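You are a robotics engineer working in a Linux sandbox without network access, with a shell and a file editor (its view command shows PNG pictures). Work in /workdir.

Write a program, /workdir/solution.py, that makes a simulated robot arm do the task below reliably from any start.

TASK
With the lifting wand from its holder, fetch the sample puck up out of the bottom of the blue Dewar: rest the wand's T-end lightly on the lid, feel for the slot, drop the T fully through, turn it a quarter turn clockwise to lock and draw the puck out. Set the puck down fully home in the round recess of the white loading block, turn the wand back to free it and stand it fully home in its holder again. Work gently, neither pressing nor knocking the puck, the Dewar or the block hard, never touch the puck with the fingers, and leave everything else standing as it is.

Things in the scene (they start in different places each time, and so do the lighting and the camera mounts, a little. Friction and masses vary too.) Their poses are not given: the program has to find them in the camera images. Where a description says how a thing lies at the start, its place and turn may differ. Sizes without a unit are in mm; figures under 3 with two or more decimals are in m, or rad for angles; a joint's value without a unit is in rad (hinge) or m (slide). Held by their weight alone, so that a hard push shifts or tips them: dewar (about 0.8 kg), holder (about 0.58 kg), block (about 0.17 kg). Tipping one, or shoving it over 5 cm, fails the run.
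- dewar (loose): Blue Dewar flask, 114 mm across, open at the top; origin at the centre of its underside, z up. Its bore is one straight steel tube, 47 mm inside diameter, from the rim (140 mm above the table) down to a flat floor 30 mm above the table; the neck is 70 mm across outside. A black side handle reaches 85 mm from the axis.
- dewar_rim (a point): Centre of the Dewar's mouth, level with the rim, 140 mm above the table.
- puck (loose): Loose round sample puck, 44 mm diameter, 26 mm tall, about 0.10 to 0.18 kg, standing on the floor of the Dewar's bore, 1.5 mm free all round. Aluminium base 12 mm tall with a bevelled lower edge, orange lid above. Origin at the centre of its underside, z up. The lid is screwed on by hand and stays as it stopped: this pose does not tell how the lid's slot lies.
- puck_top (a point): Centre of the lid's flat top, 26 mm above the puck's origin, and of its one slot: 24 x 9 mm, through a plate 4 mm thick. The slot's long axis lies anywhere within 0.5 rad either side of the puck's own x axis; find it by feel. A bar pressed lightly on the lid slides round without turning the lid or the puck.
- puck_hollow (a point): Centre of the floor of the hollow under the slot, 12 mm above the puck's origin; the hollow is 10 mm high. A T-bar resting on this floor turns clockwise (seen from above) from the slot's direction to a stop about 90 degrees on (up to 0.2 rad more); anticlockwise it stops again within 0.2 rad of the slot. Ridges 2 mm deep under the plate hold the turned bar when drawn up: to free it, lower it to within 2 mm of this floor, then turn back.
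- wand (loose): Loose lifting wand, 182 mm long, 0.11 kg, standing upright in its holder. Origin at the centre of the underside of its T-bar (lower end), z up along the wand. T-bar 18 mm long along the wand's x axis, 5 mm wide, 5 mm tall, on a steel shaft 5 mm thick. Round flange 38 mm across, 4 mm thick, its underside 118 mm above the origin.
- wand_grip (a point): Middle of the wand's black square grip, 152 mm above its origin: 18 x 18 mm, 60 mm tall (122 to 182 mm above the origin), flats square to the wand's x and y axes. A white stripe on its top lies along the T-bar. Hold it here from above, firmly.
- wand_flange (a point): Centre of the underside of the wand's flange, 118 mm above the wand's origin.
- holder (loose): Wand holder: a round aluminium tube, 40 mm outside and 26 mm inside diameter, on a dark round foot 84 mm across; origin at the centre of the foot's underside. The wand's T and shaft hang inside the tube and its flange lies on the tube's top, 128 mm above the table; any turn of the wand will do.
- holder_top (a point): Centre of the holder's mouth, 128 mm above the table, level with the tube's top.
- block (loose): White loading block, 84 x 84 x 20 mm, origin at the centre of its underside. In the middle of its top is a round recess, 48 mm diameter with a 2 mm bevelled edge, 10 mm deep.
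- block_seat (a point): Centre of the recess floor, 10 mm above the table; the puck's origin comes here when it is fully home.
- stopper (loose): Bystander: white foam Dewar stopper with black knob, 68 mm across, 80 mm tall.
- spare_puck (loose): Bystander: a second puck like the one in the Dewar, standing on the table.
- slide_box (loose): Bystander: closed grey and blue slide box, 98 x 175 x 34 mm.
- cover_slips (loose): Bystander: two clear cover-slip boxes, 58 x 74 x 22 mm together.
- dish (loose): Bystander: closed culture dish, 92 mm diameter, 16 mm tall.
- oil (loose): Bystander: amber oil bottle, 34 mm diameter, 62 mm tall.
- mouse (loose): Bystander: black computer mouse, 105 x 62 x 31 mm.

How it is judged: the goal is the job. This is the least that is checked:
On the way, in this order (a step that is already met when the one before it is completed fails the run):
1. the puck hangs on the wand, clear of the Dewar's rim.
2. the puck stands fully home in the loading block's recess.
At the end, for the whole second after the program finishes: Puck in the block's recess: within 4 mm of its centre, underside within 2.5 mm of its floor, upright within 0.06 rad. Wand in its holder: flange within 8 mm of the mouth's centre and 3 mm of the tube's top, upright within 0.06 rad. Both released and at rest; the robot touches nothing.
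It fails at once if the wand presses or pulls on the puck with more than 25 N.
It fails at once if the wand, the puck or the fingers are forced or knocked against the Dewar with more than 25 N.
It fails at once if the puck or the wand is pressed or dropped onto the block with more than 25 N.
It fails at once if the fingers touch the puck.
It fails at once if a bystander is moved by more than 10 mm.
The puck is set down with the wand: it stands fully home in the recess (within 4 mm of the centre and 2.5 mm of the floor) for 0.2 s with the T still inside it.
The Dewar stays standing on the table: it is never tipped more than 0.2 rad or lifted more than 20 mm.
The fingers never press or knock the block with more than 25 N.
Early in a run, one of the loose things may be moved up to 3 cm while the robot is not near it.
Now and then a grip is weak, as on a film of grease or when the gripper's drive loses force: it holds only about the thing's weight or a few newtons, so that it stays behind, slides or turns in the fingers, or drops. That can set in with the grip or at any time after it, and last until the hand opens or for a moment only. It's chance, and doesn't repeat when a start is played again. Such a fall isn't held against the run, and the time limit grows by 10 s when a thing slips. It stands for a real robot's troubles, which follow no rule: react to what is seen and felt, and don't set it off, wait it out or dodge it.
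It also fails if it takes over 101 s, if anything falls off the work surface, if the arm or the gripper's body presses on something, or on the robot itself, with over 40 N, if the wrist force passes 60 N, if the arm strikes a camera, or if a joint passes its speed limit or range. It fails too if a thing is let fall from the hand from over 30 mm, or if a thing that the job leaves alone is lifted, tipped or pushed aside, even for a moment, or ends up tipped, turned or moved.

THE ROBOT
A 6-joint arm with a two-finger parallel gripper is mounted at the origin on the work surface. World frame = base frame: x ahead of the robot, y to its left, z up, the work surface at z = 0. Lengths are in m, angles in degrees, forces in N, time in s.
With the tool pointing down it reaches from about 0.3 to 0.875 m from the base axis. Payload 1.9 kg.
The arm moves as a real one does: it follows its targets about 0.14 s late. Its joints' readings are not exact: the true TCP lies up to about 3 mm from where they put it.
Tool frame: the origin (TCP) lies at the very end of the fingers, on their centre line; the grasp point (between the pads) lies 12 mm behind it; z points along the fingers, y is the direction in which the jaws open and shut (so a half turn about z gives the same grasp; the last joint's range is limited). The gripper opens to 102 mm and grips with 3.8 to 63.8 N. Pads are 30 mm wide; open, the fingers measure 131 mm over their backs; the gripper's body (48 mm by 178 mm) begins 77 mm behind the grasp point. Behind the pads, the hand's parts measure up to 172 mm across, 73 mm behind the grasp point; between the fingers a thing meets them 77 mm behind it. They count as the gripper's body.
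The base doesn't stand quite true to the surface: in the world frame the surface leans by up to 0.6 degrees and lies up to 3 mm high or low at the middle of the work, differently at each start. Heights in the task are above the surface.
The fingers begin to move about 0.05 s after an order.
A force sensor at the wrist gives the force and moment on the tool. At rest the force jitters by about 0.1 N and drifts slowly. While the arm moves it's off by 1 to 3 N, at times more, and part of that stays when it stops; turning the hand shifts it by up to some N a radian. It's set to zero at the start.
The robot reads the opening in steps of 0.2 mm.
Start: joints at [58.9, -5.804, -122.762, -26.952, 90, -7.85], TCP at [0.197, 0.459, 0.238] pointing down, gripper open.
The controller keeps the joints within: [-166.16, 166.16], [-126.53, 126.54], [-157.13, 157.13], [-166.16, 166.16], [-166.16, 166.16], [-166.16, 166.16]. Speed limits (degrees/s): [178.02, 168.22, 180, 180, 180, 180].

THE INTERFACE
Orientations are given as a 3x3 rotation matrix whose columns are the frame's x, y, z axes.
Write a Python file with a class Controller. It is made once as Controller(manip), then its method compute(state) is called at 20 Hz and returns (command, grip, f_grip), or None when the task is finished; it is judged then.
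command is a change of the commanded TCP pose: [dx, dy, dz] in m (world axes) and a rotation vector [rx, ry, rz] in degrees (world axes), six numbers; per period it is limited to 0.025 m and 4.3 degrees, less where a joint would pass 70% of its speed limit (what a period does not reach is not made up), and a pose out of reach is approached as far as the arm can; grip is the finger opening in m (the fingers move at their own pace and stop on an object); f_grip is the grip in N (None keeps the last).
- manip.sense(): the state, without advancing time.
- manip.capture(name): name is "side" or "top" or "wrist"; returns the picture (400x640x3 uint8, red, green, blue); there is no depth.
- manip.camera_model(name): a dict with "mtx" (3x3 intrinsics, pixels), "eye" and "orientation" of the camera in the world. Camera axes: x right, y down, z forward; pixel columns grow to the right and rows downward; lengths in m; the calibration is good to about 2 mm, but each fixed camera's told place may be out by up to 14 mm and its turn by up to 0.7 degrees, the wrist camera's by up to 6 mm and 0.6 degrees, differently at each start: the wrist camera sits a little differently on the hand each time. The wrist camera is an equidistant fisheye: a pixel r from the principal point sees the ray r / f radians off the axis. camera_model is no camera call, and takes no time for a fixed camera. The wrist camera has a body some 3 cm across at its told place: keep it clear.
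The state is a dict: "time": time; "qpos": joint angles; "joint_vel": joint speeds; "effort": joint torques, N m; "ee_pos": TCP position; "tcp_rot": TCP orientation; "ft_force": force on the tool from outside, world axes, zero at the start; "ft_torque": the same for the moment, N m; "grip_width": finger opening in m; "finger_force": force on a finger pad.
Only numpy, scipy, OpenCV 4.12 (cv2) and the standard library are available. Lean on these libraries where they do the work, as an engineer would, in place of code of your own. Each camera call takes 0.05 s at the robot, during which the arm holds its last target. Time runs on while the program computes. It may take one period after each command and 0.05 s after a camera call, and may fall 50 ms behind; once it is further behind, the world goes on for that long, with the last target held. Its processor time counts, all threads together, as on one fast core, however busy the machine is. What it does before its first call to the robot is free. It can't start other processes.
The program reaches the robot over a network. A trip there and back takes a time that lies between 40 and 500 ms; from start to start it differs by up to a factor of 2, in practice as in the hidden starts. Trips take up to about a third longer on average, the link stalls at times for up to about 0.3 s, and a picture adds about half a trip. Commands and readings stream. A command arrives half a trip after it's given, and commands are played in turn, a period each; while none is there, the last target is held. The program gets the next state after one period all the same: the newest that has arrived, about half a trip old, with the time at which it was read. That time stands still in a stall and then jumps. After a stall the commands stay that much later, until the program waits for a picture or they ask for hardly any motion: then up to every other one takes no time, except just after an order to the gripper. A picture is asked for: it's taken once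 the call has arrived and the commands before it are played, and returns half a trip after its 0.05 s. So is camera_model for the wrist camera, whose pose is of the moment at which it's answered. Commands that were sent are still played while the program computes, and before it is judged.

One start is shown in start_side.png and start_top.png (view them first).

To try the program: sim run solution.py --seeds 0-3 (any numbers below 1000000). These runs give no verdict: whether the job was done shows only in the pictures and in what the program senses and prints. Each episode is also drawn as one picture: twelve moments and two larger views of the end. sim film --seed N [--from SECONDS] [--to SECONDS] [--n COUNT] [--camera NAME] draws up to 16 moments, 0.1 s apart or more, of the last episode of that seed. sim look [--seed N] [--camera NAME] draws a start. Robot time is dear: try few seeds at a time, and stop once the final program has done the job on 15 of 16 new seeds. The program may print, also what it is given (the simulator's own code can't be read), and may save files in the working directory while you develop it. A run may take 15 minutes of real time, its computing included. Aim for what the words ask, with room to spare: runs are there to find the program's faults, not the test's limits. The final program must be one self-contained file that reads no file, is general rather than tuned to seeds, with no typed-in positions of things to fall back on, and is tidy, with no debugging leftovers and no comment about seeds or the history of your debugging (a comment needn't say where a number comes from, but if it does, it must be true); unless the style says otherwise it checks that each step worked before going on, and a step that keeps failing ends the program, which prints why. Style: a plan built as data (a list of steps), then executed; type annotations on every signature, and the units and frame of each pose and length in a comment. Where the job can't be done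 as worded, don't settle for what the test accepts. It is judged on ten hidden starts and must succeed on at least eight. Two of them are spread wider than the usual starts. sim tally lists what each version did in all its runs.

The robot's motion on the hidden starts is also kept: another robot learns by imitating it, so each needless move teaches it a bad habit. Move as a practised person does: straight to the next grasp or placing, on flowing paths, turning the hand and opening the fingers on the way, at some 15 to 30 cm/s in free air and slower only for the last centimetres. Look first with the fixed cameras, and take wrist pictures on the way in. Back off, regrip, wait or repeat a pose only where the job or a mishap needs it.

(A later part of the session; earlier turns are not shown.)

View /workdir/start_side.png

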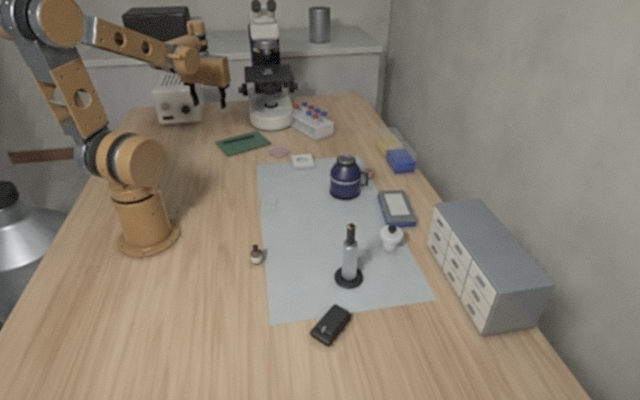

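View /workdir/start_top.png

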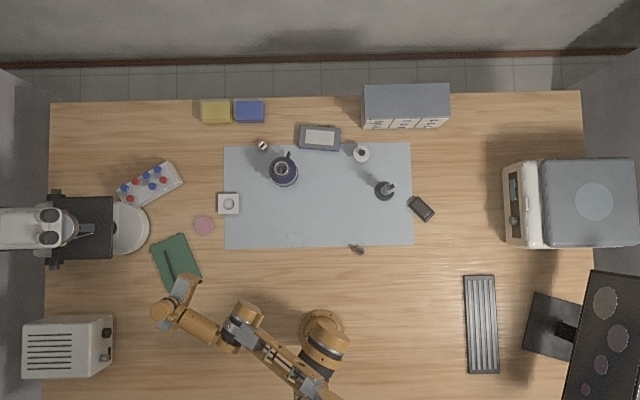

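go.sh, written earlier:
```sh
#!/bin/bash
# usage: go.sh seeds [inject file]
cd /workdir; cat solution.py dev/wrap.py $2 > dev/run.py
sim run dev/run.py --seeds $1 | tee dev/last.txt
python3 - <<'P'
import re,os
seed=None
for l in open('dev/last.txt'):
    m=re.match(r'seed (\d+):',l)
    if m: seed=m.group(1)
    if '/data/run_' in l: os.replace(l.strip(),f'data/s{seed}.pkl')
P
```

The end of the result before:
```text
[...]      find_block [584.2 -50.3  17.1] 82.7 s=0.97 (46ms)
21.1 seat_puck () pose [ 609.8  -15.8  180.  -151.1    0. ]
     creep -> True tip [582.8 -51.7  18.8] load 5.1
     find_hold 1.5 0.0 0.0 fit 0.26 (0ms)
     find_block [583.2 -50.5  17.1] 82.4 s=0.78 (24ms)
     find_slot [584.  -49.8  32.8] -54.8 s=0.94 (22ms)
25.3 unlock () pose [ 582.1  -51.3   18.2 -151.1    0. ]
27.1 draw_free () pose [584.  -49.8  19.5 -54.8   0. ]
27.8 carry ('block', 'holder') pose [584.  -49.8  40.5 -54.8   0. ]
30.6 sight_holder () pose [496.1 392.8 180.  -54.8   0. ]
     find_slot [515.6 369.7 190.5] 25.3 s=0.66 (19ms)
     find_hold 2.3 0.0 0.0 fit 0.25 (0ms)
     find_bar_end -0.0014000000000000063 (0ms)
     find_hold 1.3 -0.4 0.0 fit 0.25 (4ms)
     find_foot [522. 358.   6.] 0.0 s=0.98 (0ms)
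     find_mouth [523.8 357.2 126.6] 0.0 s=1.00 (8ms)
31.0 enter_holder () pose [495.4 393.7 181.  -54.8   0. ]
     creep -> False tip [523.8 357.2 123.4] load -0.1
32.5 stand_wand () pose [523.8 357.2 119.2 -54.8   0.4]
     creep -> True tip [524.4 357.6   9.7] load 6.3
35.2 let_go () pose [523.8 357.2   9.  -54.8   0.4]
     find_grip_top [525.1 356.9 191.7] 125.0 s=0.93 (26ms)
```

```bash
cd /workdir; cat > dev/t12.py <<'E'
from ld import *
import numpy as np
np.set_printoptions(precision=1,suppress=True,linewidth=200)
for s in sys.argv[1:]:
    L=[l for l in load(s)['log'] if l[3]=='feel_for_slot']; p0=L[0][1]; print(s)
    for l in L[::2]:
        st=l[0]; print('  %.2f'%st['time'],'yaw %.1f %.1f'%(solution.bearing(l[2][:,0]),solution.bearing(st['tcp_rot'][:,0])),(l[1]-p0)*1e3,(st['ee_pos']-p0)*1e3,'Fz %.1f'%st['ft_force'][2],st['ft_torque']*10)
E
python3 dev/t12.py 8 9; python3 dev/t11.py 8:3 8:4 8:5 9:3 9:4 9:5
```

View /workdir/dev/m.png

```text
8
  12.07 yaw 42.4 42.4 [0. 0. 0.] [0.7 0.5 0.3] Fz 2.8 [ 1.3  2.5 -0.2]
  12.38 yaw 39.6 42.4 [0.  0.  0.1] [0.3 0.4 0.3] Fz 2.5 [ 0.2 -1.7 -0.3]
  12.47 yaw 36.8 42.4 [0.  0.  0.1] [0.2 0.4 0.4] Fz 2.4 [ 0.1 -1.7 -0.1]
  12.57 yaw 34.0 40.8 [0.  0.  0.1] [0.1 0.5 0.4] Fz 1.1 [-0.4 -1.3 -0.3]
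  12.68 yaw 31.2 38.3 [0.  0.  0.1] [0.  0.5 0.3] Fz 1.2 [-0.5 -0.6 -0.2]
  12.78 yaw 28.4 35.6 [0.  0.  0.1] [0.  0.5 0.3] Fz 0.4 [-0.9 -0.7 -0.3]
  12.88 yaw 25.6 32.8 [0. 0. 0.] [-0.1  0.5  0.2] Fz -0.4 [-0.1 -0.3 -0.3]
  12.97 yaw 22.8 30.1 [ 0.   0.  -0.1] [-0.1  0.5  0.2] Fz -0.2 [-0.9 -0.2 -0.3]
  13.07 yaw 20.0 27.2 [ 0.   0.  -0.1] [-0.1  0.4  0.2] Fz 0.6 [-1.2 -0.4 -0.3]
  13.18 yaw 17.2 24.4 [ 0.   0.  -0.2] [-0.1  0.4  0.2] Fz 0.4 [-1.3 -0.6 -0.4]
  13.28 yaw 14.4 21.6 [ 0.   0.  -0.2] [-0.1  0.4  0.2] Fz 0.9 [-1.4 -0.4 -0.3]
  13.38 yaw 11.6 18.8 [ 0.   0.  -0.2] [-0.1  0.4  0.2] Fz 1.4 [-1.6 -0.3 -0.2]
  13.47 yaw 8.8 16.0 [ 0.   0.  -0.2] [-0.1  0.3  0.2] Fz 1.7 [-1.6 -0.4 -0.2]
  13.57 yaw 9.1 13.2 [ 0.   0.  -0.1] [-0.1  0.3  0.2] Fz 1.9 [-1.6 -0.3 -0.4]
  13.68 yaw 12.4 10.4 [ 0.   0.  -0.1] [-0.1  0.3  0.2] Fz 0.9 [-1.7 -0.1 -0.3]
  13.78 yaw 15.8 9.1 [ 0.   0.  -0.1] [-0.1  0.3  0.2] Fz 1.3 [-1.3 -0.1 -0.4]
  13.88 yaw 17.4 11.0 [ 0.   0.  -0.2] [-0.1  0.3  0.2] Fz 1.1 [ 1.3  0.4 -0.4]
  13.97 yaw 17.4 13.7 [ 0.8  0.3 -0.1] [-0.1  0.3  0.2] Fz 1.6 [ 1.5  0.6 -0.4]
  14.07 yaw 17.4 16.4 [ 1.6  0.5 -0.1] [-0.1  0.3  0.2] Fz 1.3 [ 1.6  0.8 -0.3]
  14.18 yaw 17.4 17.1 [ 2.3  0.7 -0.1] [0.1 0.3 0.2] Fz 1.1 [ 0.7  1.6 -0.2]
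  14.28 yaw 17.4 17.3 [ 0.6 -1.  -0.4] [ 0.8  0.3 -0. ] Fz -1.5 [-0.1  0.1 -0.4]
  14.38 yaw 17.4 17.4 [ 0.6 -1.1 -0.8] [ 1.7  0.6 -0.1] Fz -1.2 [-0.1  0.  -0.3]
  14.47 yaw 17.4 17.5 [ 0.4 -1.2 -1.2] [ 2.   0.7 -0. ] Fz -1.1 [ 0.1 -0.3 -0.4]
  14.57 yaw 17.4 17.5 [ 0.3 -1.3 -1.6] [1.4 0.1 0.1] Fz -1.3 [-0.1  0.1 -0.4]
  14.68 yaw 17.4 17.5 [ 0.3 -1.3 -2. ] [ 1.  -0.3 -0.1] Fz -1.4 [-0.   0.1 -0.5]
  14.75 yaw 17.4 17.5 [ 0.3 -1.2 -2.4] [ 0.8 -0.5 -0.4] Fz -1.7 [ 0.  -0.1 -0.3]
9
  11.51 yaw 55.7 55.7 [0. 0. 0.] [ 0.6 -0.1  0.3] Fz 3.5 [1.8 2.8 0.1]
  11.79 yaw 52.9 55.7 [0.  0.  0.1] [0.3 0.2 0.3] Fz 3.1 [-1.  -1.4  0.2]
  11.89 yaw 50.1 55.7 [0.  0.  0.1] [0.2 0.2 0.3] Fz 2.8 [-1.6 -2.6  0.3]
  11.99 yaw 47.3 54.4 [0.  0.  0.2] [0.1 0.2 0.3] Fz 2.9 [-1.2 -2.2  0. ]
  12.09 yaw 44.5 52.0 [0.  0.  0.2] [0.  0.3 0.3] Fz 1.4 [-0.9 -1.9  0.1]
  12.19 yaw 41.7 49.3 [0.  0.  0.2] [-0.   0.3  0.2] Fz 0.7 [-0.9 -1.4  0.2]
  12.29 yaw 38.9 46.6 [0.  0.  0.2] [-0.1  0.3  0.2] Fz 0.9 [-1.  -1.2  0.2]
  12.39 yaw 36.1 43.8 [0.  0.  0.2] [-0.1  0.4  0.1] Fz 0.8 [-0.6 -0.6  0.2]
  12.49 yaw 33.3 41.0 [0.  0.  0.2] [-0.1  0.3  0.2] Fz 0.8 [-1.1 -1.1  0.3]
  12.59 yaw 30.5 38.2 [0.  0.  0.2] [-0.1  0.3  0.2] Fz 1.0 [-1.3 -1.4  0.3]
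  12.69 yaw 27.7 35.4 [0.  0.  0.2] [-0.1  0.3  0.2] Fz 1.6 [-1.7 -1.3  0.2]
  12.79 yaw 24.9 32.6 [0.  0.  0.2] [-0.1  0.3  0.2] Fz 0.5 [-1.8 -1.4  0.3]
  12.89 yaw 22.1 29.8 [0.  0.  0.2] [-0.1  0.3  0.2] Fz 1.8 [-1.8 -1.1  0.3]
  12.99 yaw 22.4 27.0 [0.  0.  0.2] [-0.1  0.2  0.3] Fz 1.9 [-1.6 -1.2  0.3]
  13.09 yaw 25.7 24.2 [0.  0.  0.2] [-0.2  0.2  0.3] Fz 1.3 [-1.8 -1.   0.4]
  13.19 yaw 29.1 22.3 [0.  0.  0.2] [-0.1  0.2  0.3] Fz 1.4 [-1.5 -0.9  0.6]
  13.29 yaw 30.7 23.8 [0.  0.  0.2] [-0.2  0.3  0.3] Fz 1.5 [0.7 0.4 0.1]
  13.39 yaw 30.7 26.7 [0.8 0.5 0.2] [-0.2  0.2  0.3] Fz 1.1 [1.5 1.1 0.3]
  13.49 yaw 30.7 29.4 [1.5 0.9 0.2] [-0.2  0.3  0.3] Fz 0.7 [1.6 1.2 0.2]
  13.59 yaw 30.7 30.4 [2.1 1.2 0.2] [-0.1  0.4  0.4] Fz 0.2 [0.6 1.6 0.1]
  13.69 yaw 30.7 30.6 [ 0.2  0.9 -0. ] [0.5 0.9 0.6] Fz -1.7 [ 0.  -0.1  0.2]
  13.79 yaw 30.7 30.7 [ 0.1  0.9 -0.4] [1.5 1.4 0.6] Fz -1.7 [-0.1 -0.1  0.4]
  13.89 yaw 30.7 30.8 [-0.1  0.8 -0.8] [1.9 1.7 0.5] Fz -1.4 [-0.2 -0.3  0.3]
  13.99 yaw 30.7 30.8 [-0.2  0.7 -1.2] [ 1.1  2.2 -0.1] Fz -1.6 [0.3 0.  0.2]
  14.09 yaw 30.7 30.8 [-0.2  0.6 -1.6] [ 0.6  2.1 -0.4] Fz -1.6 [ 0.  -0.1  0.3]
  14.19 yaw 30.7 30.8 [-0.1  0.5 -2. ] [ 0.4  1.7 -0.5] Fz -1.7 [ 0.  -0.2  0.2]
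  14.29 yaw 30.7 30.8 [-0.1  0.5 -2.4] [ 0.2  1.3 -0.6] Fz -2.0 [ 0.4 -0.4  0.3]
8:3 8.925 [-0.1  0.3 -0.1  0.  -0.  -0.1]
8:4 12.275 [-0.  -0.2 -0.1  0.5  0.2  0. ]
8:5 16.9083 [ 0.1 -0.2  0.   0.5  0.   0.1]
9:3 8.5583 [-0.1  0.3  0.2 -0.2 -0.  -0.2]
9:4 11.6917 [-0.  -0.2 -0.   0.4  0.  -0. ]
9:5 16.4333 [ 0.1 -0.1  0.1  0.5 -0.   0. ]
```

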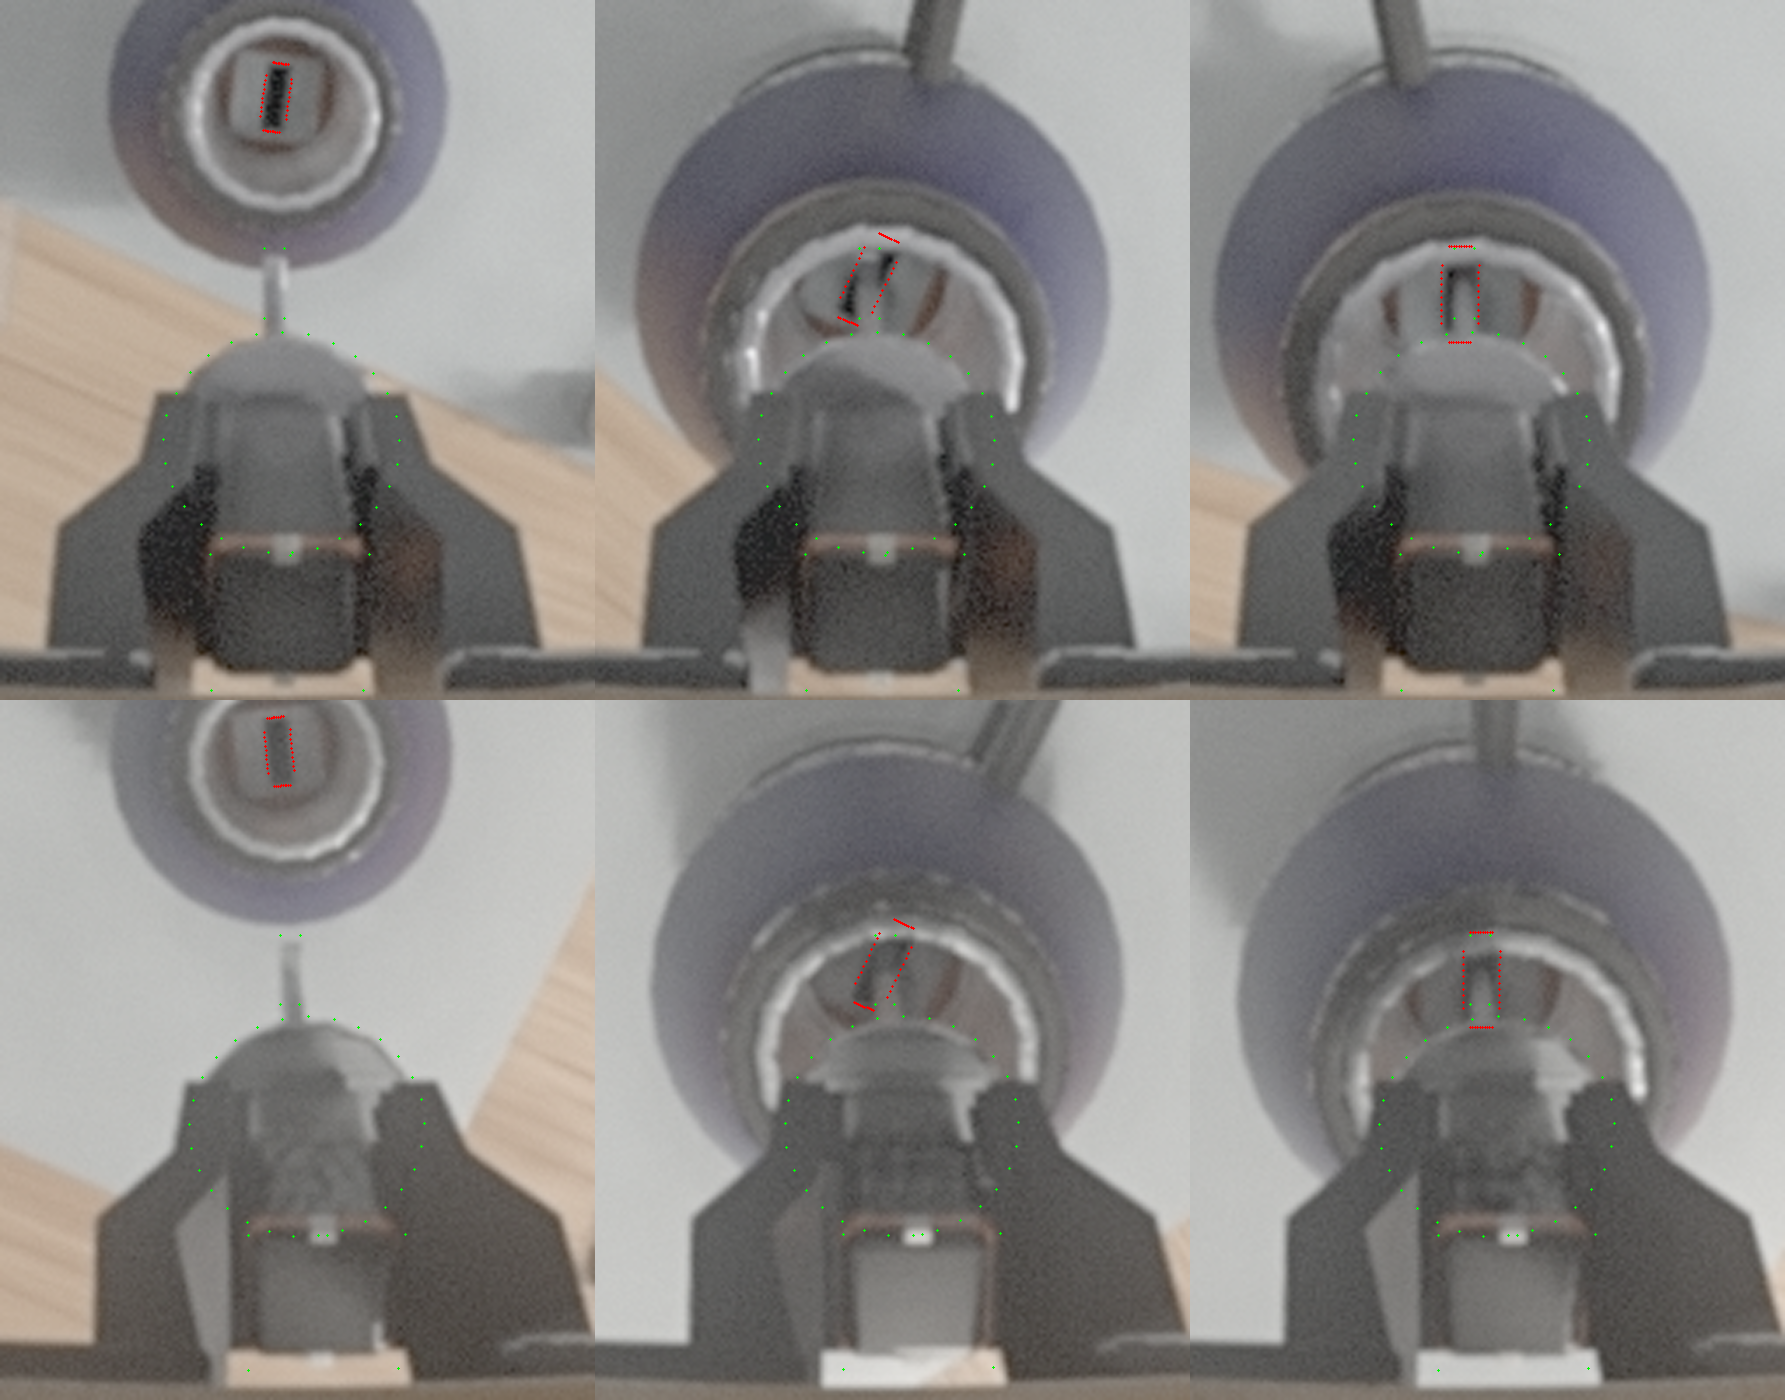

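```bash
cd /workdir; python3 - <<'E'
import sys; sys.path.insert(0,'dev')
from ed import Ed
e=Ed()
e.rep("1.5 * background.max()) and","1.5 * background[max(best - gap, 0):best + gap].max()) and")
e.rep("np.degrees(0.8 * offset / GRIP_AT)","np.degrees(offset / GRIP_AT)")
e.rep("angles, 0.05)","angles, 0.04)")
e.rep("LOOK_BACK = 0.045  # the hand looks from this far short of a thing, along the tool's x axis\n","# The hand looks at a thing from this far short of it along the tool's x axis: nothing in the\n# hand then hides the thing, and the T-bar is seen against the plain table.\nLOOK_BACK = {\"wand\": 0.030, \"dewar\": 0.058, \"block\": 0.025, \"holder\": 0.045}\n")
e.rep("LOOK_ABOVE * UP - LOOK_BACK *",'LOOK_ABOVE * UP - LOOK_BACK["wand"] *')
e.rep("CARRY_Z) - LOOK_BACK *","CARRY_Z) - LOOK_BACK[thing] *")
e.rep("        for place, yaw in path:\n","        for i, (place, yaw) in enumerate(path):\n")
e.rep('''                if np.any(place != centre):  # the opening's middle lies a little further out
                    out = self.tip()[:2] - centre
                    self.pose[:2] = centre + out * (1 + 0.001 / max(np.linalg.norm(out), 0.001))
''','''                out = path[max(i - 4, 0)][0] - centre  # where the lagging arm was
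                if out.any():  # the opening's middle lies a little further out
                    self.pose[:2] = centre + out * (1 + 0.001 / np.linalg.norm(out))
''')
e.save()
w=Ed('dev/wrap.py'); w.rep("        r=super().compute(st)\n","        real=st\n        if 'spoof' in globals(): st=spoof(s,dict(st))\n        r=super().compute(st); st=real\n"); w.save()
E
cat > dev/inj.py <<'E'

# fault injection: (step, delay, kind) picked by a tag derived from the start
_S={'on':False,'done':False,'n':0}
def _case(s):
    if 'case' not in _S and 'holder' in s.places:
        _S['case']=CASES[min(CASES,key=lambda k:np.hypot(k[0]-s.places['dewar'][0]*1e3,k[1]-s.places['dewar'][1]*1e3))]; print('CASE',_S['case'])
    return _S.get('case',(None,0,None))
def spoof(s,st):
    if _S['on'] and _case(s)[2] in('grease','pulse'): st['finger_force']=60.
    if _S.get('until',0)>st['time']: st['finger_force']=60.
    return st
def inject(s,st,r):
    step,delay,kind=_case(s)
    if not _S['done'] and not _S['on'] and s._step==step and st['time']-s._t0>=delay: _S['on']=True; _S['z']=st['ee_pos'][2]; print('INJECT',st['time'])
    if _S['on']:
        _S['n']+=1
        if s.jaws>0: _S['on']=False; _S['done']=True
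        elif kind=='drive': return r[0],r[1],3.8
        elif kind=='grease':
            return r[0],(0.0186 if st['ee_pos'][2]<_S['z']+0.02 else 0.),r[2] if False else 20
        elif kind=='pulse':
            if _S['n']>1: _S['on']=False; _S['done']=True; _S['until']=st['time']+.6
            else: return r[0],0.0184,r[2]
    return r
E
sed -i 's/0.0186 if st\[.ee_pos.\]\[2\]<_S\[.z.\]+0.02 else 0./0.0186 if st["ee_pos"][2]<_S["z"]+0.035 else 0./' dev/inj.py
(cat dev/inj.py; echo "CASES={(440,12):('carry_dewar',0.0,'grease'),(564,-256):('lock',0.5,'drive'),(580,-276):('carry_block',0.0,'grease'),(552,264):('carry_dewar',0.2,'drive')}") > dev/i1.py
dev/go.sh 3,8,9,10 dev/i1.py; python3 dev/txt.py 3 8 9 10 | grep -v -e orange -e calib
```

```text
seed 3: ran (42.24 s, 0.41 s of it while the program computed)
  peaks (forces smoothed over 0.04 s; joint_speed as a share of its limit): {'wrist_N': 6.98, 'joint_speed': 0.4}
  printed:
    CASE ('carry_dewar', 0.2, 'drive')
    INJECT 6.2167
    6.3 s: the grip has lost force
    Done at 40.9 s.
    /workdir/data/run_1799215979006166_-1883318.pkl
seed 8: ran (40.28 s, 0.42 s of it while the program computed)
  peaks (forces smoothed over 0.04 s; joint_speed as a share of its limit): {'wrist_N': 6.65, 'joint_speed': 0.4}
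  printed:
    CASE ('carry_dewar', 0.0, 'grease')
    INJECT 6.0167
    6.9 s, carry the wand to the Dewar: the wand has left the fingers
    Done at 38.9 s.
    /workdir/data/run_1799215979228529_-1854755.pkl
seed 9: ran (36.63 s, 0.33 s of it while the program computed)
  peaks (forces smoothed over 0.04 s; joint_speed as a share of its limit): {'wrist_N': 5.43, 'joint_speed': 0.4}
  printed:
    CASE ('lock', 0.5, 'drive')
    INJECT 15.275
    15.4 s: the grip has lost force
    Done at 35.3 s.
    /workdir/data/run_1799215979244833_-1842560.pkl
seed 10: ran (41.24 s, 0.45 s of it while the program computed)
  peaks (forces smoothed over 0.04 s; joint_speed as a share of its limit): {'wrist_N': 5.03, 'joint_speed': 0.44}
  printed:
    CASE ('carry_block', 0.0, 'grease')
    INJECT 19.4583
    20.3 s, carry the puck to the block: the wand has left the fingers
    Done at 39.9 s.
    /workdir/data/run_1799215978994862_-1566376.pkl
seed 3 drawn, picture: /workdir/pics/film_24_3.png
seed 8 drawn, picture: /workdir/pics/film_24_8.png
seed 9 drawn, picture: /workdir/pics/film_24_9.png
seed 10 drawn, picture: /workdir/pics/film_24_10.png
4 run
== 3
0.0 survey () pose [197.2 459.2  98.3  66.8   0. ]
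     survey_table {'dewar': array([552., 264.]), 'block': array([448.,  44.]), 'holder': array([ 680., -240.])} (275ms)
0.0 take_wand ('holder', 0.01) pose [197.2 459.2  98.3  66.8   0. ]
     find_foot [ 680. -220.    6.] 0.0 s=0.95 (4ms)
     find_grip_top [ 680.3 -221.6  192. ] 14.0 s=0.93 (21ms)
6.0 carry ('holder', 'dewar') pose [ 680.3 -221.6   10.    14.     0. ]
     find_hold 3.3 0.0 0.0 fit 0.19 (0ms)
     creep -> True tip [ 681.3 -222.2    7.1] load 6.9
     find_hold 3.3 0.0 0.0 fit 0.19 (0ms)
9.9 regrip () pose [ 680.3 -221.6    6.6   14.     0. ]
     find_lean -0.4 0.0 0.4 fit 0.18 (0ms)
14.2 sight_dewar () pose [499.4 255.5 180.   25.   -0. ]
     find_hold -1.2 0.0 0.4 fit 0.18 (0ms)
     find_bar_end 0.001399999999999989 (3ms)
     find_hold -0.5 0.6 0.4 fit 0.18 (0ms)
     find_rim [548.5 277.  138.3] 0.0 s=0.98 (8ms)
     find_slot [548.7 278.1  54.3] 1.8 s=0.92 (24ms)
14.6 rest_on_lid () pose [500.7 256.1 180.1  25.   -0. ]
     creep -> True tip [549.1 278.3  52.7] load 3.1
     find_hold -0.5 0.6 0.4 fit 0.21 (2ms)
18.2 feel_for_slot () pose [548.7 278.1  52.8  26.8  -0.6]
     creep -> False tip [549.  277.9  50.7] load 0.2
19.8 drop_through () pose [548.7 278.1  49.7   5.8  -0.6]
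     creep -> True tip [549.2 278.7  39. ] load 3.9
     find_hold -0.5 0.6 0.4 fit 0.21 (0ms)
21.7 lock () pose [548.7 278.1  39.1   1.8  -0.6]
23.5 carry ('dewar', 'block') pose [ 548.7  278.1   40.3 -100.2   -0.6]
25.7 sight_block () pose [ 452.4   84.6  180.  -100.2   -0.6]
     find_slot [453.6  84.1 188.8] -7.8 s=0.96 (20ms)
     find_hold -0.7 0.6 0.4 fit 0.23 (0ms)
     find_slot [453.6  84.1 188.8] -8.3 s=0.97 (11ms)
     find_block [468.2  51.8  17.2] 1.0 s=0.88 (47ms)
26.1 seat_puck () pose [ 452.4   84.6  180.  -100.2   -0.6]
     creep -> True tip [468.1  52.2  17.6] load 4.8
     find_hold -1.2 0.6 0.4 fit 0.23 (0ms)
     find_block [468.   49.   17.2] 1.1 s=0.78 (24ms)
     find_slot [467.6  52.1  31.7] -11.8 s=0.96 (24ms)
30.4 unlock () pose [ 467.    52.5   17.7 -100.2   -0.6]
32.1 draw_free () pose [467.6  52.1  18.8 -11.8  -0.6]
32.8 carry ('block', 'holder') pose [467.6  52.1  39.8 -11.8  -0.6]
35.1 sight_holder () pose [ 636.  -210.8  180.   -11.8   -0.6]
     find_slot [ 610.9 -187.4  189.9] 81.0 s=0.41 (23ms)
     find_hold -0.5 0.6 0.4 fit 0.16 (0ms)
     find_bar_end -8.673617379884035e-18 (0ms)
     find_hold -0.5 0.6 0.4 fit 0.16 (4ms)
     find_foot [ 680. -220.    6.] 0.0 s=0.98 (0ms)
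     find_mouth [ 679.4 -221.1  124.8] 0.0 s=1.00 (9ms)
35.5 enter_holder () pose [ 636.  -210.8  180.   -11.8   -0.6]
     creep -> False tip [ 679.4 -220.9  121. ] load -0.3
37.0 stand_wand () pose [ 679.4 -221.1  117.4  -11.8   -0.6]
     creep -> True tip [ 679.9 -221.     6.9] load 3.4
39.6 let_go () pose [ 679.4 -221.1    7.   -11.8   -0.6]
     find_grip_top [ 679.1 -220.6  188.9] 168.0 s=0.93 (24ms)
== 8
0.0 survey () pose [197.  458.8  97.9  66.7   0. ]
     survey_table {'dewar': array([440.,  12.]), 'block': array([584., 144.]), 'holder': array([ 448., -332.])} (270ms)
0.0 take_wand ('holder', 0.01) pose [197.  458.8  97.9  66.7   0. ]
     find_foot [ 448. -316.    6.] 0.0 s=0.95 (2ms)
     find_grip_top [ 451.1 -317.4  192. ] 148.8 s=0.92 (24ms)
6.0 carry ('holder', 'dewar') pose [ 451.1 -317.4   10.   -31.2    0. ]
6.9 take_wand ('holder', 0.01) pose [ 451.1 -317.4  114.   -31.2    0. ]
     find_foot [ 448. -314.    6.] 0.0 s=0.96 (3ms)
     find_grip_top [ 450.8 -316.3  192. ] 149.0 s=0.84 (20ms)
9.3 carry ('holder', 'dewar') pose [ 450.8 -316.3   10.   -31.     0. ]
11.9 sight_dewar () pose [387.4   0.3 180.   25.    0. ]
     find_hold 2.3 0.0 0.0 fit 0.17 (0ms)
     find_bar_end -8.673617379884035e-18 (2ms)
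     find_hold 2.3 -0.0 0.0 fit 0.17 (0ms)
     find_rim [437.5  18.8 139.2] 0.0 s=0.98 (8ms)
     find_slot [435.8  19.9  55.2] 16.4 s=0.84 (22ms)
12.3 rest_on_lid () pose [387.4   0.3 177.7  25.    0. ]
     creep -> True tip [436.5  19.7  53.9] load 4.3
     find_hold 2.8 -0.0 0.0 fit 0.15 (0ms)
16.0 feel_for_slot () pose [435.8  19.9  53.6  41.4   0. ]
     creep -> False tip [436.1  19.9  52.3] load 0.2
17.2 drop_through () pose [435.8  19.9  50.9  28.8   0. ]
     creep -> True tip [436.7  19.9  40.5] load 6.1
     find_hold 2.5 -0.0 0.0 fit 0.17 (0ms)
19.1 lock () pose [435.8  19.9  40.   16.4   0. ]
21.0 carry ('dewar', 'block') pose [435.8  19.9  41.5 -85.6   0. ]
23.2 sight_block () pose [582.1 181.7 180.  -85.6   0. ]
     find_slot [583.1 180.5 190.1] -0.0 s=0.95 (16ms)
     find_hold 2.0 -0.0 0.0 fit 0.24 (4ms)
     find_slot [583.1 180.5 190.1] -0.3 s=0.95 (8ms)
     find_block [596.6 159.8  18.7] 79.5 s=0.85 (50ms)
23.5 seat_puck () pose [582.1 181.7 180.  -85.6   0. ]
     creep -> True tip [596.2 160.9  19.7] load 4.4
     find_hold 1.5 -0.0 0.0 fit 0.24 (0ms)
     find_block [596.  157.6  18.7] 78.9 s=0.78 (23ms)
     find_slot [596.2 159.9  33.8] 1.7 s=0.96 (24ms)
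27.8 unlock () pose [595.  161.   19.2 -85.6   0. ]
29.4 draw_free () pose [596.2 159.9  20.5   1.7   0. ]
30.1 carry ('block', 'holder') pose [596.2 159.9  41.5   1.7   0. ]
33.2 sight_holder () pose [ 403.  -315.3  180.     1.7    0. ]
     find_slot [ 385.5 -307.6  190.1] 114.8 s=0.37 (23ms)
     find_hold 1.8 -0.0 0.0 fit 0.23 (4ms)
     find_bar_end -0.000400000000000008 (0ms)
     find_hold 1.5 -0.2 0.0 fit 0.23 (0ms)
     find_foot [ 450. -316.    6.] 0.0 s=0.99 (4ms)
     find_mouth [ 449.7 -317.   126.8] 0.0 s=1.00 (4ms)
33.6 enter_holder () pose [ 402.6 -315.3  180.8    1.7    0. ]
     creep -> False tip [ 449.5 -317.1  123.3] load 0.4
35.1 stand_wand () pose [ 449.7 -317.   119.4    1.7    0.2]
     creep -> True tip [ 450.1 -317.3    9.6] load 3.1
37.6 let_go () pose [ 449.7 -317.     9.2    1.7    0.2]
     find_grip_top [ 450.6 -316.3  191.6] 1.0 s=0.93 (25ms)
== 9
0.0 survey () pose [197.  458.8  97.9  66.8   0. ]
     survey_table {'dewar': array([ 564., -256.]), 'block': array([ 664., -132.]), 'holder': array([608., 336.])} (260ms)
0.0 take_wand ('holder', 0.01) pose [197.  458.8  97.9  66.8   0. ]
     find_foot [584. 328.   6.] 0.0 s=0.82 (4ms)
     find_grip_top [589.2 326.5 192. ] 2.7 s=0.88 (20ms)
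4.6 carry ('holder', 'dewar') pose [589.2 326.5  10.    2.7   0. ]
8.2 sight_dewar () pose [ 492.2 -286.9  180.    25.     0. ]
     find_hold 2.0 0.0 0.0 fit 0.22 (2ms)
     find_bar_end -0.0018000000000000056 (0ms)
     find_hold 1.3 -0.7 0.0 fit 0.22 (0ms)
     find_rim [ 550.8 -258.4  139.9] 0.0 s=0.98 (8ms)
     find_slot [ 550.3 -256.9   55.9] 30.3 s=0.73 (23ms)
8.6 rest_on_lid () pose [ 490.6 -287.7  178.8   25.     0. ]
     creep -> True tip [ 550.5 -257.1   57.6] load 3.6
     find_hold 2.0 -0.7 0.0 fit 0.27 (0ms)
11.5 feel_for_slot () pose [ 550.3 -256.9   57.4   55.3    0.7]
     creep -> False tip [ 550.4 -257.2   56.3] load -0.1
12.7 drop_through () pose [ 550.3 -256.9   54.8   41.3    0.7]
     creep -> True tip [ 551.1 -257.2   43.9] load 4.9
     find_hold 2.0 -0.7 0.0 fit 0.26 (2ms)
14.8 lock () pose [ 550.3 -256.9   43.4   30.3    0.7]
16.6 carry ('dewar', 'block') pose [ 550.3 -256.9   45.   -71.7    0.7]
16.6 regrip () pose [ 550.3 -256.9   45.   -71.7    0.7]
     find_lean 0.6 -0.7 1.6 fit 0.27 (0ms)
19.8 sight_block () pose [ 636.9 -114.7  180.   -71.7    0.7]
     find_slot [ 638.7 -117.   189.5] 21.5 s=0.93 (16ms)
     find_hold 0.5 -0.7 1.6 fit 0.26 (0ms)
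     find_slot [ 638.7 -117.   189.5] 21.5 s=0.94 (12ms)
     find_block [ 668.4 -126.9   21.3] 70.3 s=0.85 (48ms)
20.1 seat_puck () pose [ 636.9 -114.7  180.   -71.7    0.7]
     creep -> True tip [ 667.1 -125.2   23.3] load 6.3
     find_hold 0.5 -0.7 1.6 fit 0.27 (0ms)
     find_block [ 668.9 -127.9   21.3] 70.5 s=0.82 (23ms)
     find_slot [ 668.  -126.6   37.2] 22.8 s=0.95 (24ms)
24.2 unlock () pose [ 666.2 -125.2   22.7  -71.7    0.7]
25.9 draw_free () pose [ 668.  -126.6   24.4   22.8    0.7]
26.6 carry ('block', 'holder') pose [ 668.  -126.6   45.4   22.8    0.7]
29.5 sight_holder () pose [542.5 310.6 180.   22.8   0.7]
     find_slot [521.8 313.7 189.9] 143.8 s=0.45 (22ms)
     find_hold 0.8 -0.7 1.6 fit 0.19 (0ms)
     find_bar_end 0.0009999999999999896 (0ms)
     find_hold 1.0 -0.3 1.6 fit 0.20 (0ms)
     find_foot [586. 330.   6.] 0.0 s=0.98 (0ms)
     find_mouth [586.6 328.7 127.8] 0.0 s=0.98 (8ms)
29.8 enter_holder () pose [543.4 311.  179.6  22.8   0.7]
     creep -> False tip [586.6 328.9 124.5] load -0.4
31.3 stand_wand () pose [586.6 328.7 120.4  22.8   0.3]
     creep -> True tip [587.2 328.8  10. ] load 4.7
34.0 let_go () pose [586.6 328.7   9.7  22.8   0.3]
     find_grip_top [587.5 329.7 192. ] 22.3 s=0.85 (24ms)
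== 10
0.0 survey () pose [196.9 458.7  97.7  66.8   0. ]
     survey_table {'dewar': array([ 580., -276.]), 'block': array([572., -28.]), 'holder': array([524., 368.])} (270ms)
0.0 take_wand ('holder', 0.01) pose [196.9 458.7  97.7  66.8   0. ]
     find_foot [520. 354.   6.] 0.0 s=0.90 (2ms)
     find_grip_top [524.3 356.8 192. ] 141.7 s=0.89 (20ms)
4.5 carry ('holder', 'dewar') pose [524.3 356.8  10.  -38.3   0. ]
8.3 sight_dewar () pose [ 524.2 -311.7  180.    25.     0. ]
     find_hold 2.3 0.0 0.0 fit 0.22 (0ms)
     find_bar_end -0.0006000000000000076 (4ms)
     find_hold 2.0 -0.2 0.0 fit 0.22 (0ms)
     find_rim [ 581.8 -281.2  139.6] 0.0 s=0.97 (4ms)
     find_slot [ 581.2 -280.2   55.6] 134.4 s=0.87 (24ms)
8.7 rest_on_lid () pose [ 523.7 -312.   178.    25.     0. ]
     creep -> True tip [ 581.7 -280.5   51.9] load 4.0
     find_hold 2.0 -0.2 0.0 fit 0.28 (0ms)
13.1 feel_for_slot () pose [ 581.2 -280.2   51.3  -20.6    0.2]
     creep -> False tip [ 582.5 -281.4   50.8] load -0.2
15.6 drop_through () pose [ 582.2 -281.2   49.   -45.6    0.2]
     creep -> True tip [ 582.8 -281.3   38.1] load 3.7
     find_hold 2.0 -0.2 0.0 fit 0.27 (2ms)
17.6 lock () pose [ 582.2 -281.2   37.5  -45.6    0.2]
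19.5 carry ('dewar', 'block') pose [ 582.2 -281.2   38.8 -147.6    0.2]
20.3 take_wand ('dewar', 0.042) pose [ 582.2 -281.2  142.8 -147.6    0.2]
     find_grip_top [ 581.7 -281.1  220.1] 34.2 s=0.84 (40ms)
22.7 lock () pose [ 582.7 -281.3   38.1 -145.8   -0.2]
22.9 carry ('dewar', 'block') pose [ 582.7 -281.3   38.7 -147.6    0. ]
25.3 sight_block () pose [ 589.9  -25.8  180.  -147.6    0. ]
     find_slot [590.6 -25.6 189.9] -55.1 s=0.95 (22ms)
     find_hold -0.7 0.0 0.0 fit 0.26 (0ms)
     find_slot [590.4 -25.7 190.7] -55.1 s=0.95 (8ms)
     find_block [583.7 -50.4  17.3] 82.8 s=0.85 (48ms)
25.6 seat_puck () pose [ 589.9  -25.8  180.7 -147.6    0. ]
     creep -> True tip [583.1 -50.7  21.6] load 5.3
     find_hold -0.7 0.0 0.0 fit 0.25 (2ms)
     find_block [583.2 -50.5  17.3] 82.6 s=0.78 (25ms)
     find_slot [582.9 -50.   35.6] -55.0 s=0.95 (23ms)
29.0 unlock () pose [ 582.4  -50.9   21.  -147.6    0. ]
30.8 draw_free () pose [582.9 -50.   22.3 -55.    0. ]
31.5 carry ('block', 'holder') pose [582.9 -50.   43.3 -55.    0. ]
34.3 sight_holder () pose [494.2 390.8 180.  -55.    0. ]
     find_slot [516.1 368.2 190.1] 32.7 s=0.70 (24ms)
     find_hold -1.0 0.0 0.0 fit 0.24 (0ms)
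     find_bar_end 0.0017999999999999882 (0ms)
     find_hold 0.0 0.7 0.0 fit 0.24 (0ms)
     find_foot [522. 358.   6.] 0.0 s=0.98 (0ms)
     find_mouth [524.1 357.2 127.4] 0.0 s=0.98 (8ms)
34.7 enter_holder () pose [495.2 389.4 179.3 -55.    0. ]
     creep -> False tip [524.  357.3 124. ] load 0.9
36.1 stand_wand () pose [524.1 357.2 120.  -55.   -0.7]
     creep -> True tip [524.5 357.5  10.8] load 4.3
38.6 let_go () pose [524.1 357.2  10.2 -55.   -0.7]
     find_grip_top [525.  357.  192.8] 124.2 s=0.93 (28ms)
```

```bash
cd /workdir; cat > dev/t13.py <<'E'
from t5 import *
for s in sys.argv[1:]:
    d=load(s); c=[c for c in d['calls'] if c[0]=='find_rim'][0]; k=c[1]; rim=c[6][0]; V=views(s)
    z=[c for c in d['creep'] if c[0]=='rest_on_lid'][0][2][2]+.084
    out=[]
    for kk,v,st in (V[k-2],V[k-1]):
        A=st['tcp_rot']; w=replace(v,eye=st['ee_pos']+A@v.eye,axes=A@v.axes)
        def half(_):
            P,T=ring(.0232,.0278); m=(P@A[:,0]>-.004)|(kk==k); return P[m],T[m]
        r=scan(w,at_height(rim,z),.004,.00025,half,faint=.015); out.append(r)
    print(s,'lid-look in tool',A.T@(out[1].place-out[0].place)*1e3,'world',(out[1].place-out[0].place)*1e3,'%.2f'%out[1].score)
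E
python3 dev/t13.py 1 2 3 4 5 6 7 8 9 10; python3 dev/t12.py 10
```

```text
1 lid-look in tool [0.  0.4 0. ] world [ 0.2 -0.3  0. ] 0.96
2 lid-look in tool [-0.1  0.2  0. ] world [ 0.  -0.3  0. ] 0.95
3 lid-look in tool [ 0.9  0.5 -0. ] world [1. 0. 0.] 0.96
4 lid-look in tool [0.3 0.9 0. ] world [ 0.7 -0.5  0. ] 0.94
5 lid-look in tool [ 0.7 -0.3  0. ] world [0.7 0.3 0. ] 0.88
6 lid-look in tool [ 0.3 -0.4  0. ] world [0.2 0.5 0. ] 0.94
7 lid-look in tool [0. 0. 0.] world [0. 0. 0.] 0.93
8 lid-look in tool [1.1 0.3 0. ] world [1.  0.5 0. ] 0.97
9 lid-look in tool [1.2 0.4 0. ] world [1.  0.8 0. ] 0.95
10 lid-look in tool [ 0.6 -1.3  0. ] world [1. 1. 0.] 0.85
10
  12.88 yaw -20.6 -20.6 [0. 0. 0.] [0.5 0.2 0.5] Fz 3.0 [ 1.7  2.9 -0. ]
  13.15 yaw -23.4 -20.6 [-0.  -0.   0.1] [0.3 0.3 0.5] Fz 3.2 [ 0.1  0.6 -0.2]
  13.25 yaw -26.2 -20.7 [-0.  -0.   0.1] [0.2 0.3 0.5] Fz 2.7 [-0.7 -0.1 -0. ]
  13.35 yaw -29.0 -22.3 [-0.  -0.   0.2] [0.1 0.3 0.6] Fz 2.0 [-1.4 -0.7 -0.1]
  13.45 yaw -31.8 -24.7 [-0.  -0.   0.2] [0.  0.2 0.6] Fz 2.3 [-1.9 -0.4  0. ]
  13.55 yaw -34.6 -27.4 [-0.  -0.   0.2] [-0.   0.2  0.6] Fz 2.6 [-2.  -0.1 -0.1]
  13.65 yaw -37.4 -30.2 [-0.  -0.   0.3] [-0.1  0.1  0.6] Fz 2.1 [-1.9  0.   0. ]
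  13.75 yaw -40.2 -33.0 [-0.  -0.   0.3] [-0.2  0.1  0.5] Fz 1.8 [-1.7  0.4 -0.2]
  13.85 yaw -43.0 -35.8 [-0.  -0.   0.3] [-0.2  0.   0.6] Fz 1.1 [-1.5  0.4 -0.2]
  13.95 yaw -45.8 -38.6 [-0.  -0.   0.3] [-0.3  0.   0.5] Fz 1.3 [-1.4  0.3  0.1]
  14.05 yaw -48.6 -41.4 [-0.  -0.   0.2] [-0.3 -0.   0.5] Fz 1.1 [-1.2  0.2 -0.1]
  14.15 yaw -51.4 -44.3 [-0.  -0.   0.2] [-0.3 -0.1  0.6] Fz 1.3 [-0.8  0.1 -0.2]
  14.25 yaw -54.2 -47.1 [-0.  -0.   0.2] [-0.4 -0.1  0.5] Fz 1.0 [-0.5  0.  -0.3]
  14.35 yaw -53.9 -49.9 [-0.  -0.   0.2] [-0.4 -0.1  0.6] Fz 1.5 [-0.3 -0.5 -0.1]
  14.45 yaw -50.6 -52.7 [-0.  -0.   0.2] [-0.3 -0.1  0.6] Fz 0.9 [-0.1 -0.9 -0.1]
  14.55 yaw -47.3 -54.0 [-0.  -0.   0.2] [-0.3  0.   0.6] Fz 0.9 [-0.5 -0.7 -0.2]
  14.65 yaw -45.6 -52.1 [-0.  -0.   0.1] [-0.3  0.   0.6] Fz 0.5 [-0.9  0.8 -0.4]
  14.75 yaw -45.6 -49.1 [ 0.6 -0.7  0.1] [-0.3  0.   0.6] Fz 0.6 [-0.1  0.8 -0.5]
  14.85 yaw -45.6 -46.7 [ 1.2 -1.2  0. ] [-0.3  0.1  0.6] Fz 0.2 [-0.1  0.7 -0.1]
  14.95 yaw -45.6 -45.9 [ 1.  -1.1 -0.2] [-0.  -0.   0.8] Fz -1.4 [-0.2  0.3 -0.2]
  15.05 yaw -45.6 -45.7 [ 1.1 -1.1 -0.6] [ 0.7 -0.4  0.8] Fz -1.4 [-0.2  0.2 -0.3]
  15.15 yaw -45.6 -45.6 [ 1.2 -1.1 -1. ] [ 1.2 -0.7  0.5] Fz -1.5 [ 0.   0.3 -0.2]
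  15.25 yaw -45.6 -45.6 [ 1.2 -1.1 -1.4] [ 1.2 -0.7  0.2] Fz -1.4 [-0.3  0.3 -0.3]
  15.35 yaw -45.6 -45.6 [ 1.3 -1.1 -1.8] [ 1.3 -0.7  0.1] Fz -1.3 [-0.2  0.2 -0.3]
  15.45 yaw -45.6 -45.6 [ 1.2 -1.  -2.2] [ 1.6 -0.9 -0. ] Fz -1.2 [-0.   0.3 -0.2]
```

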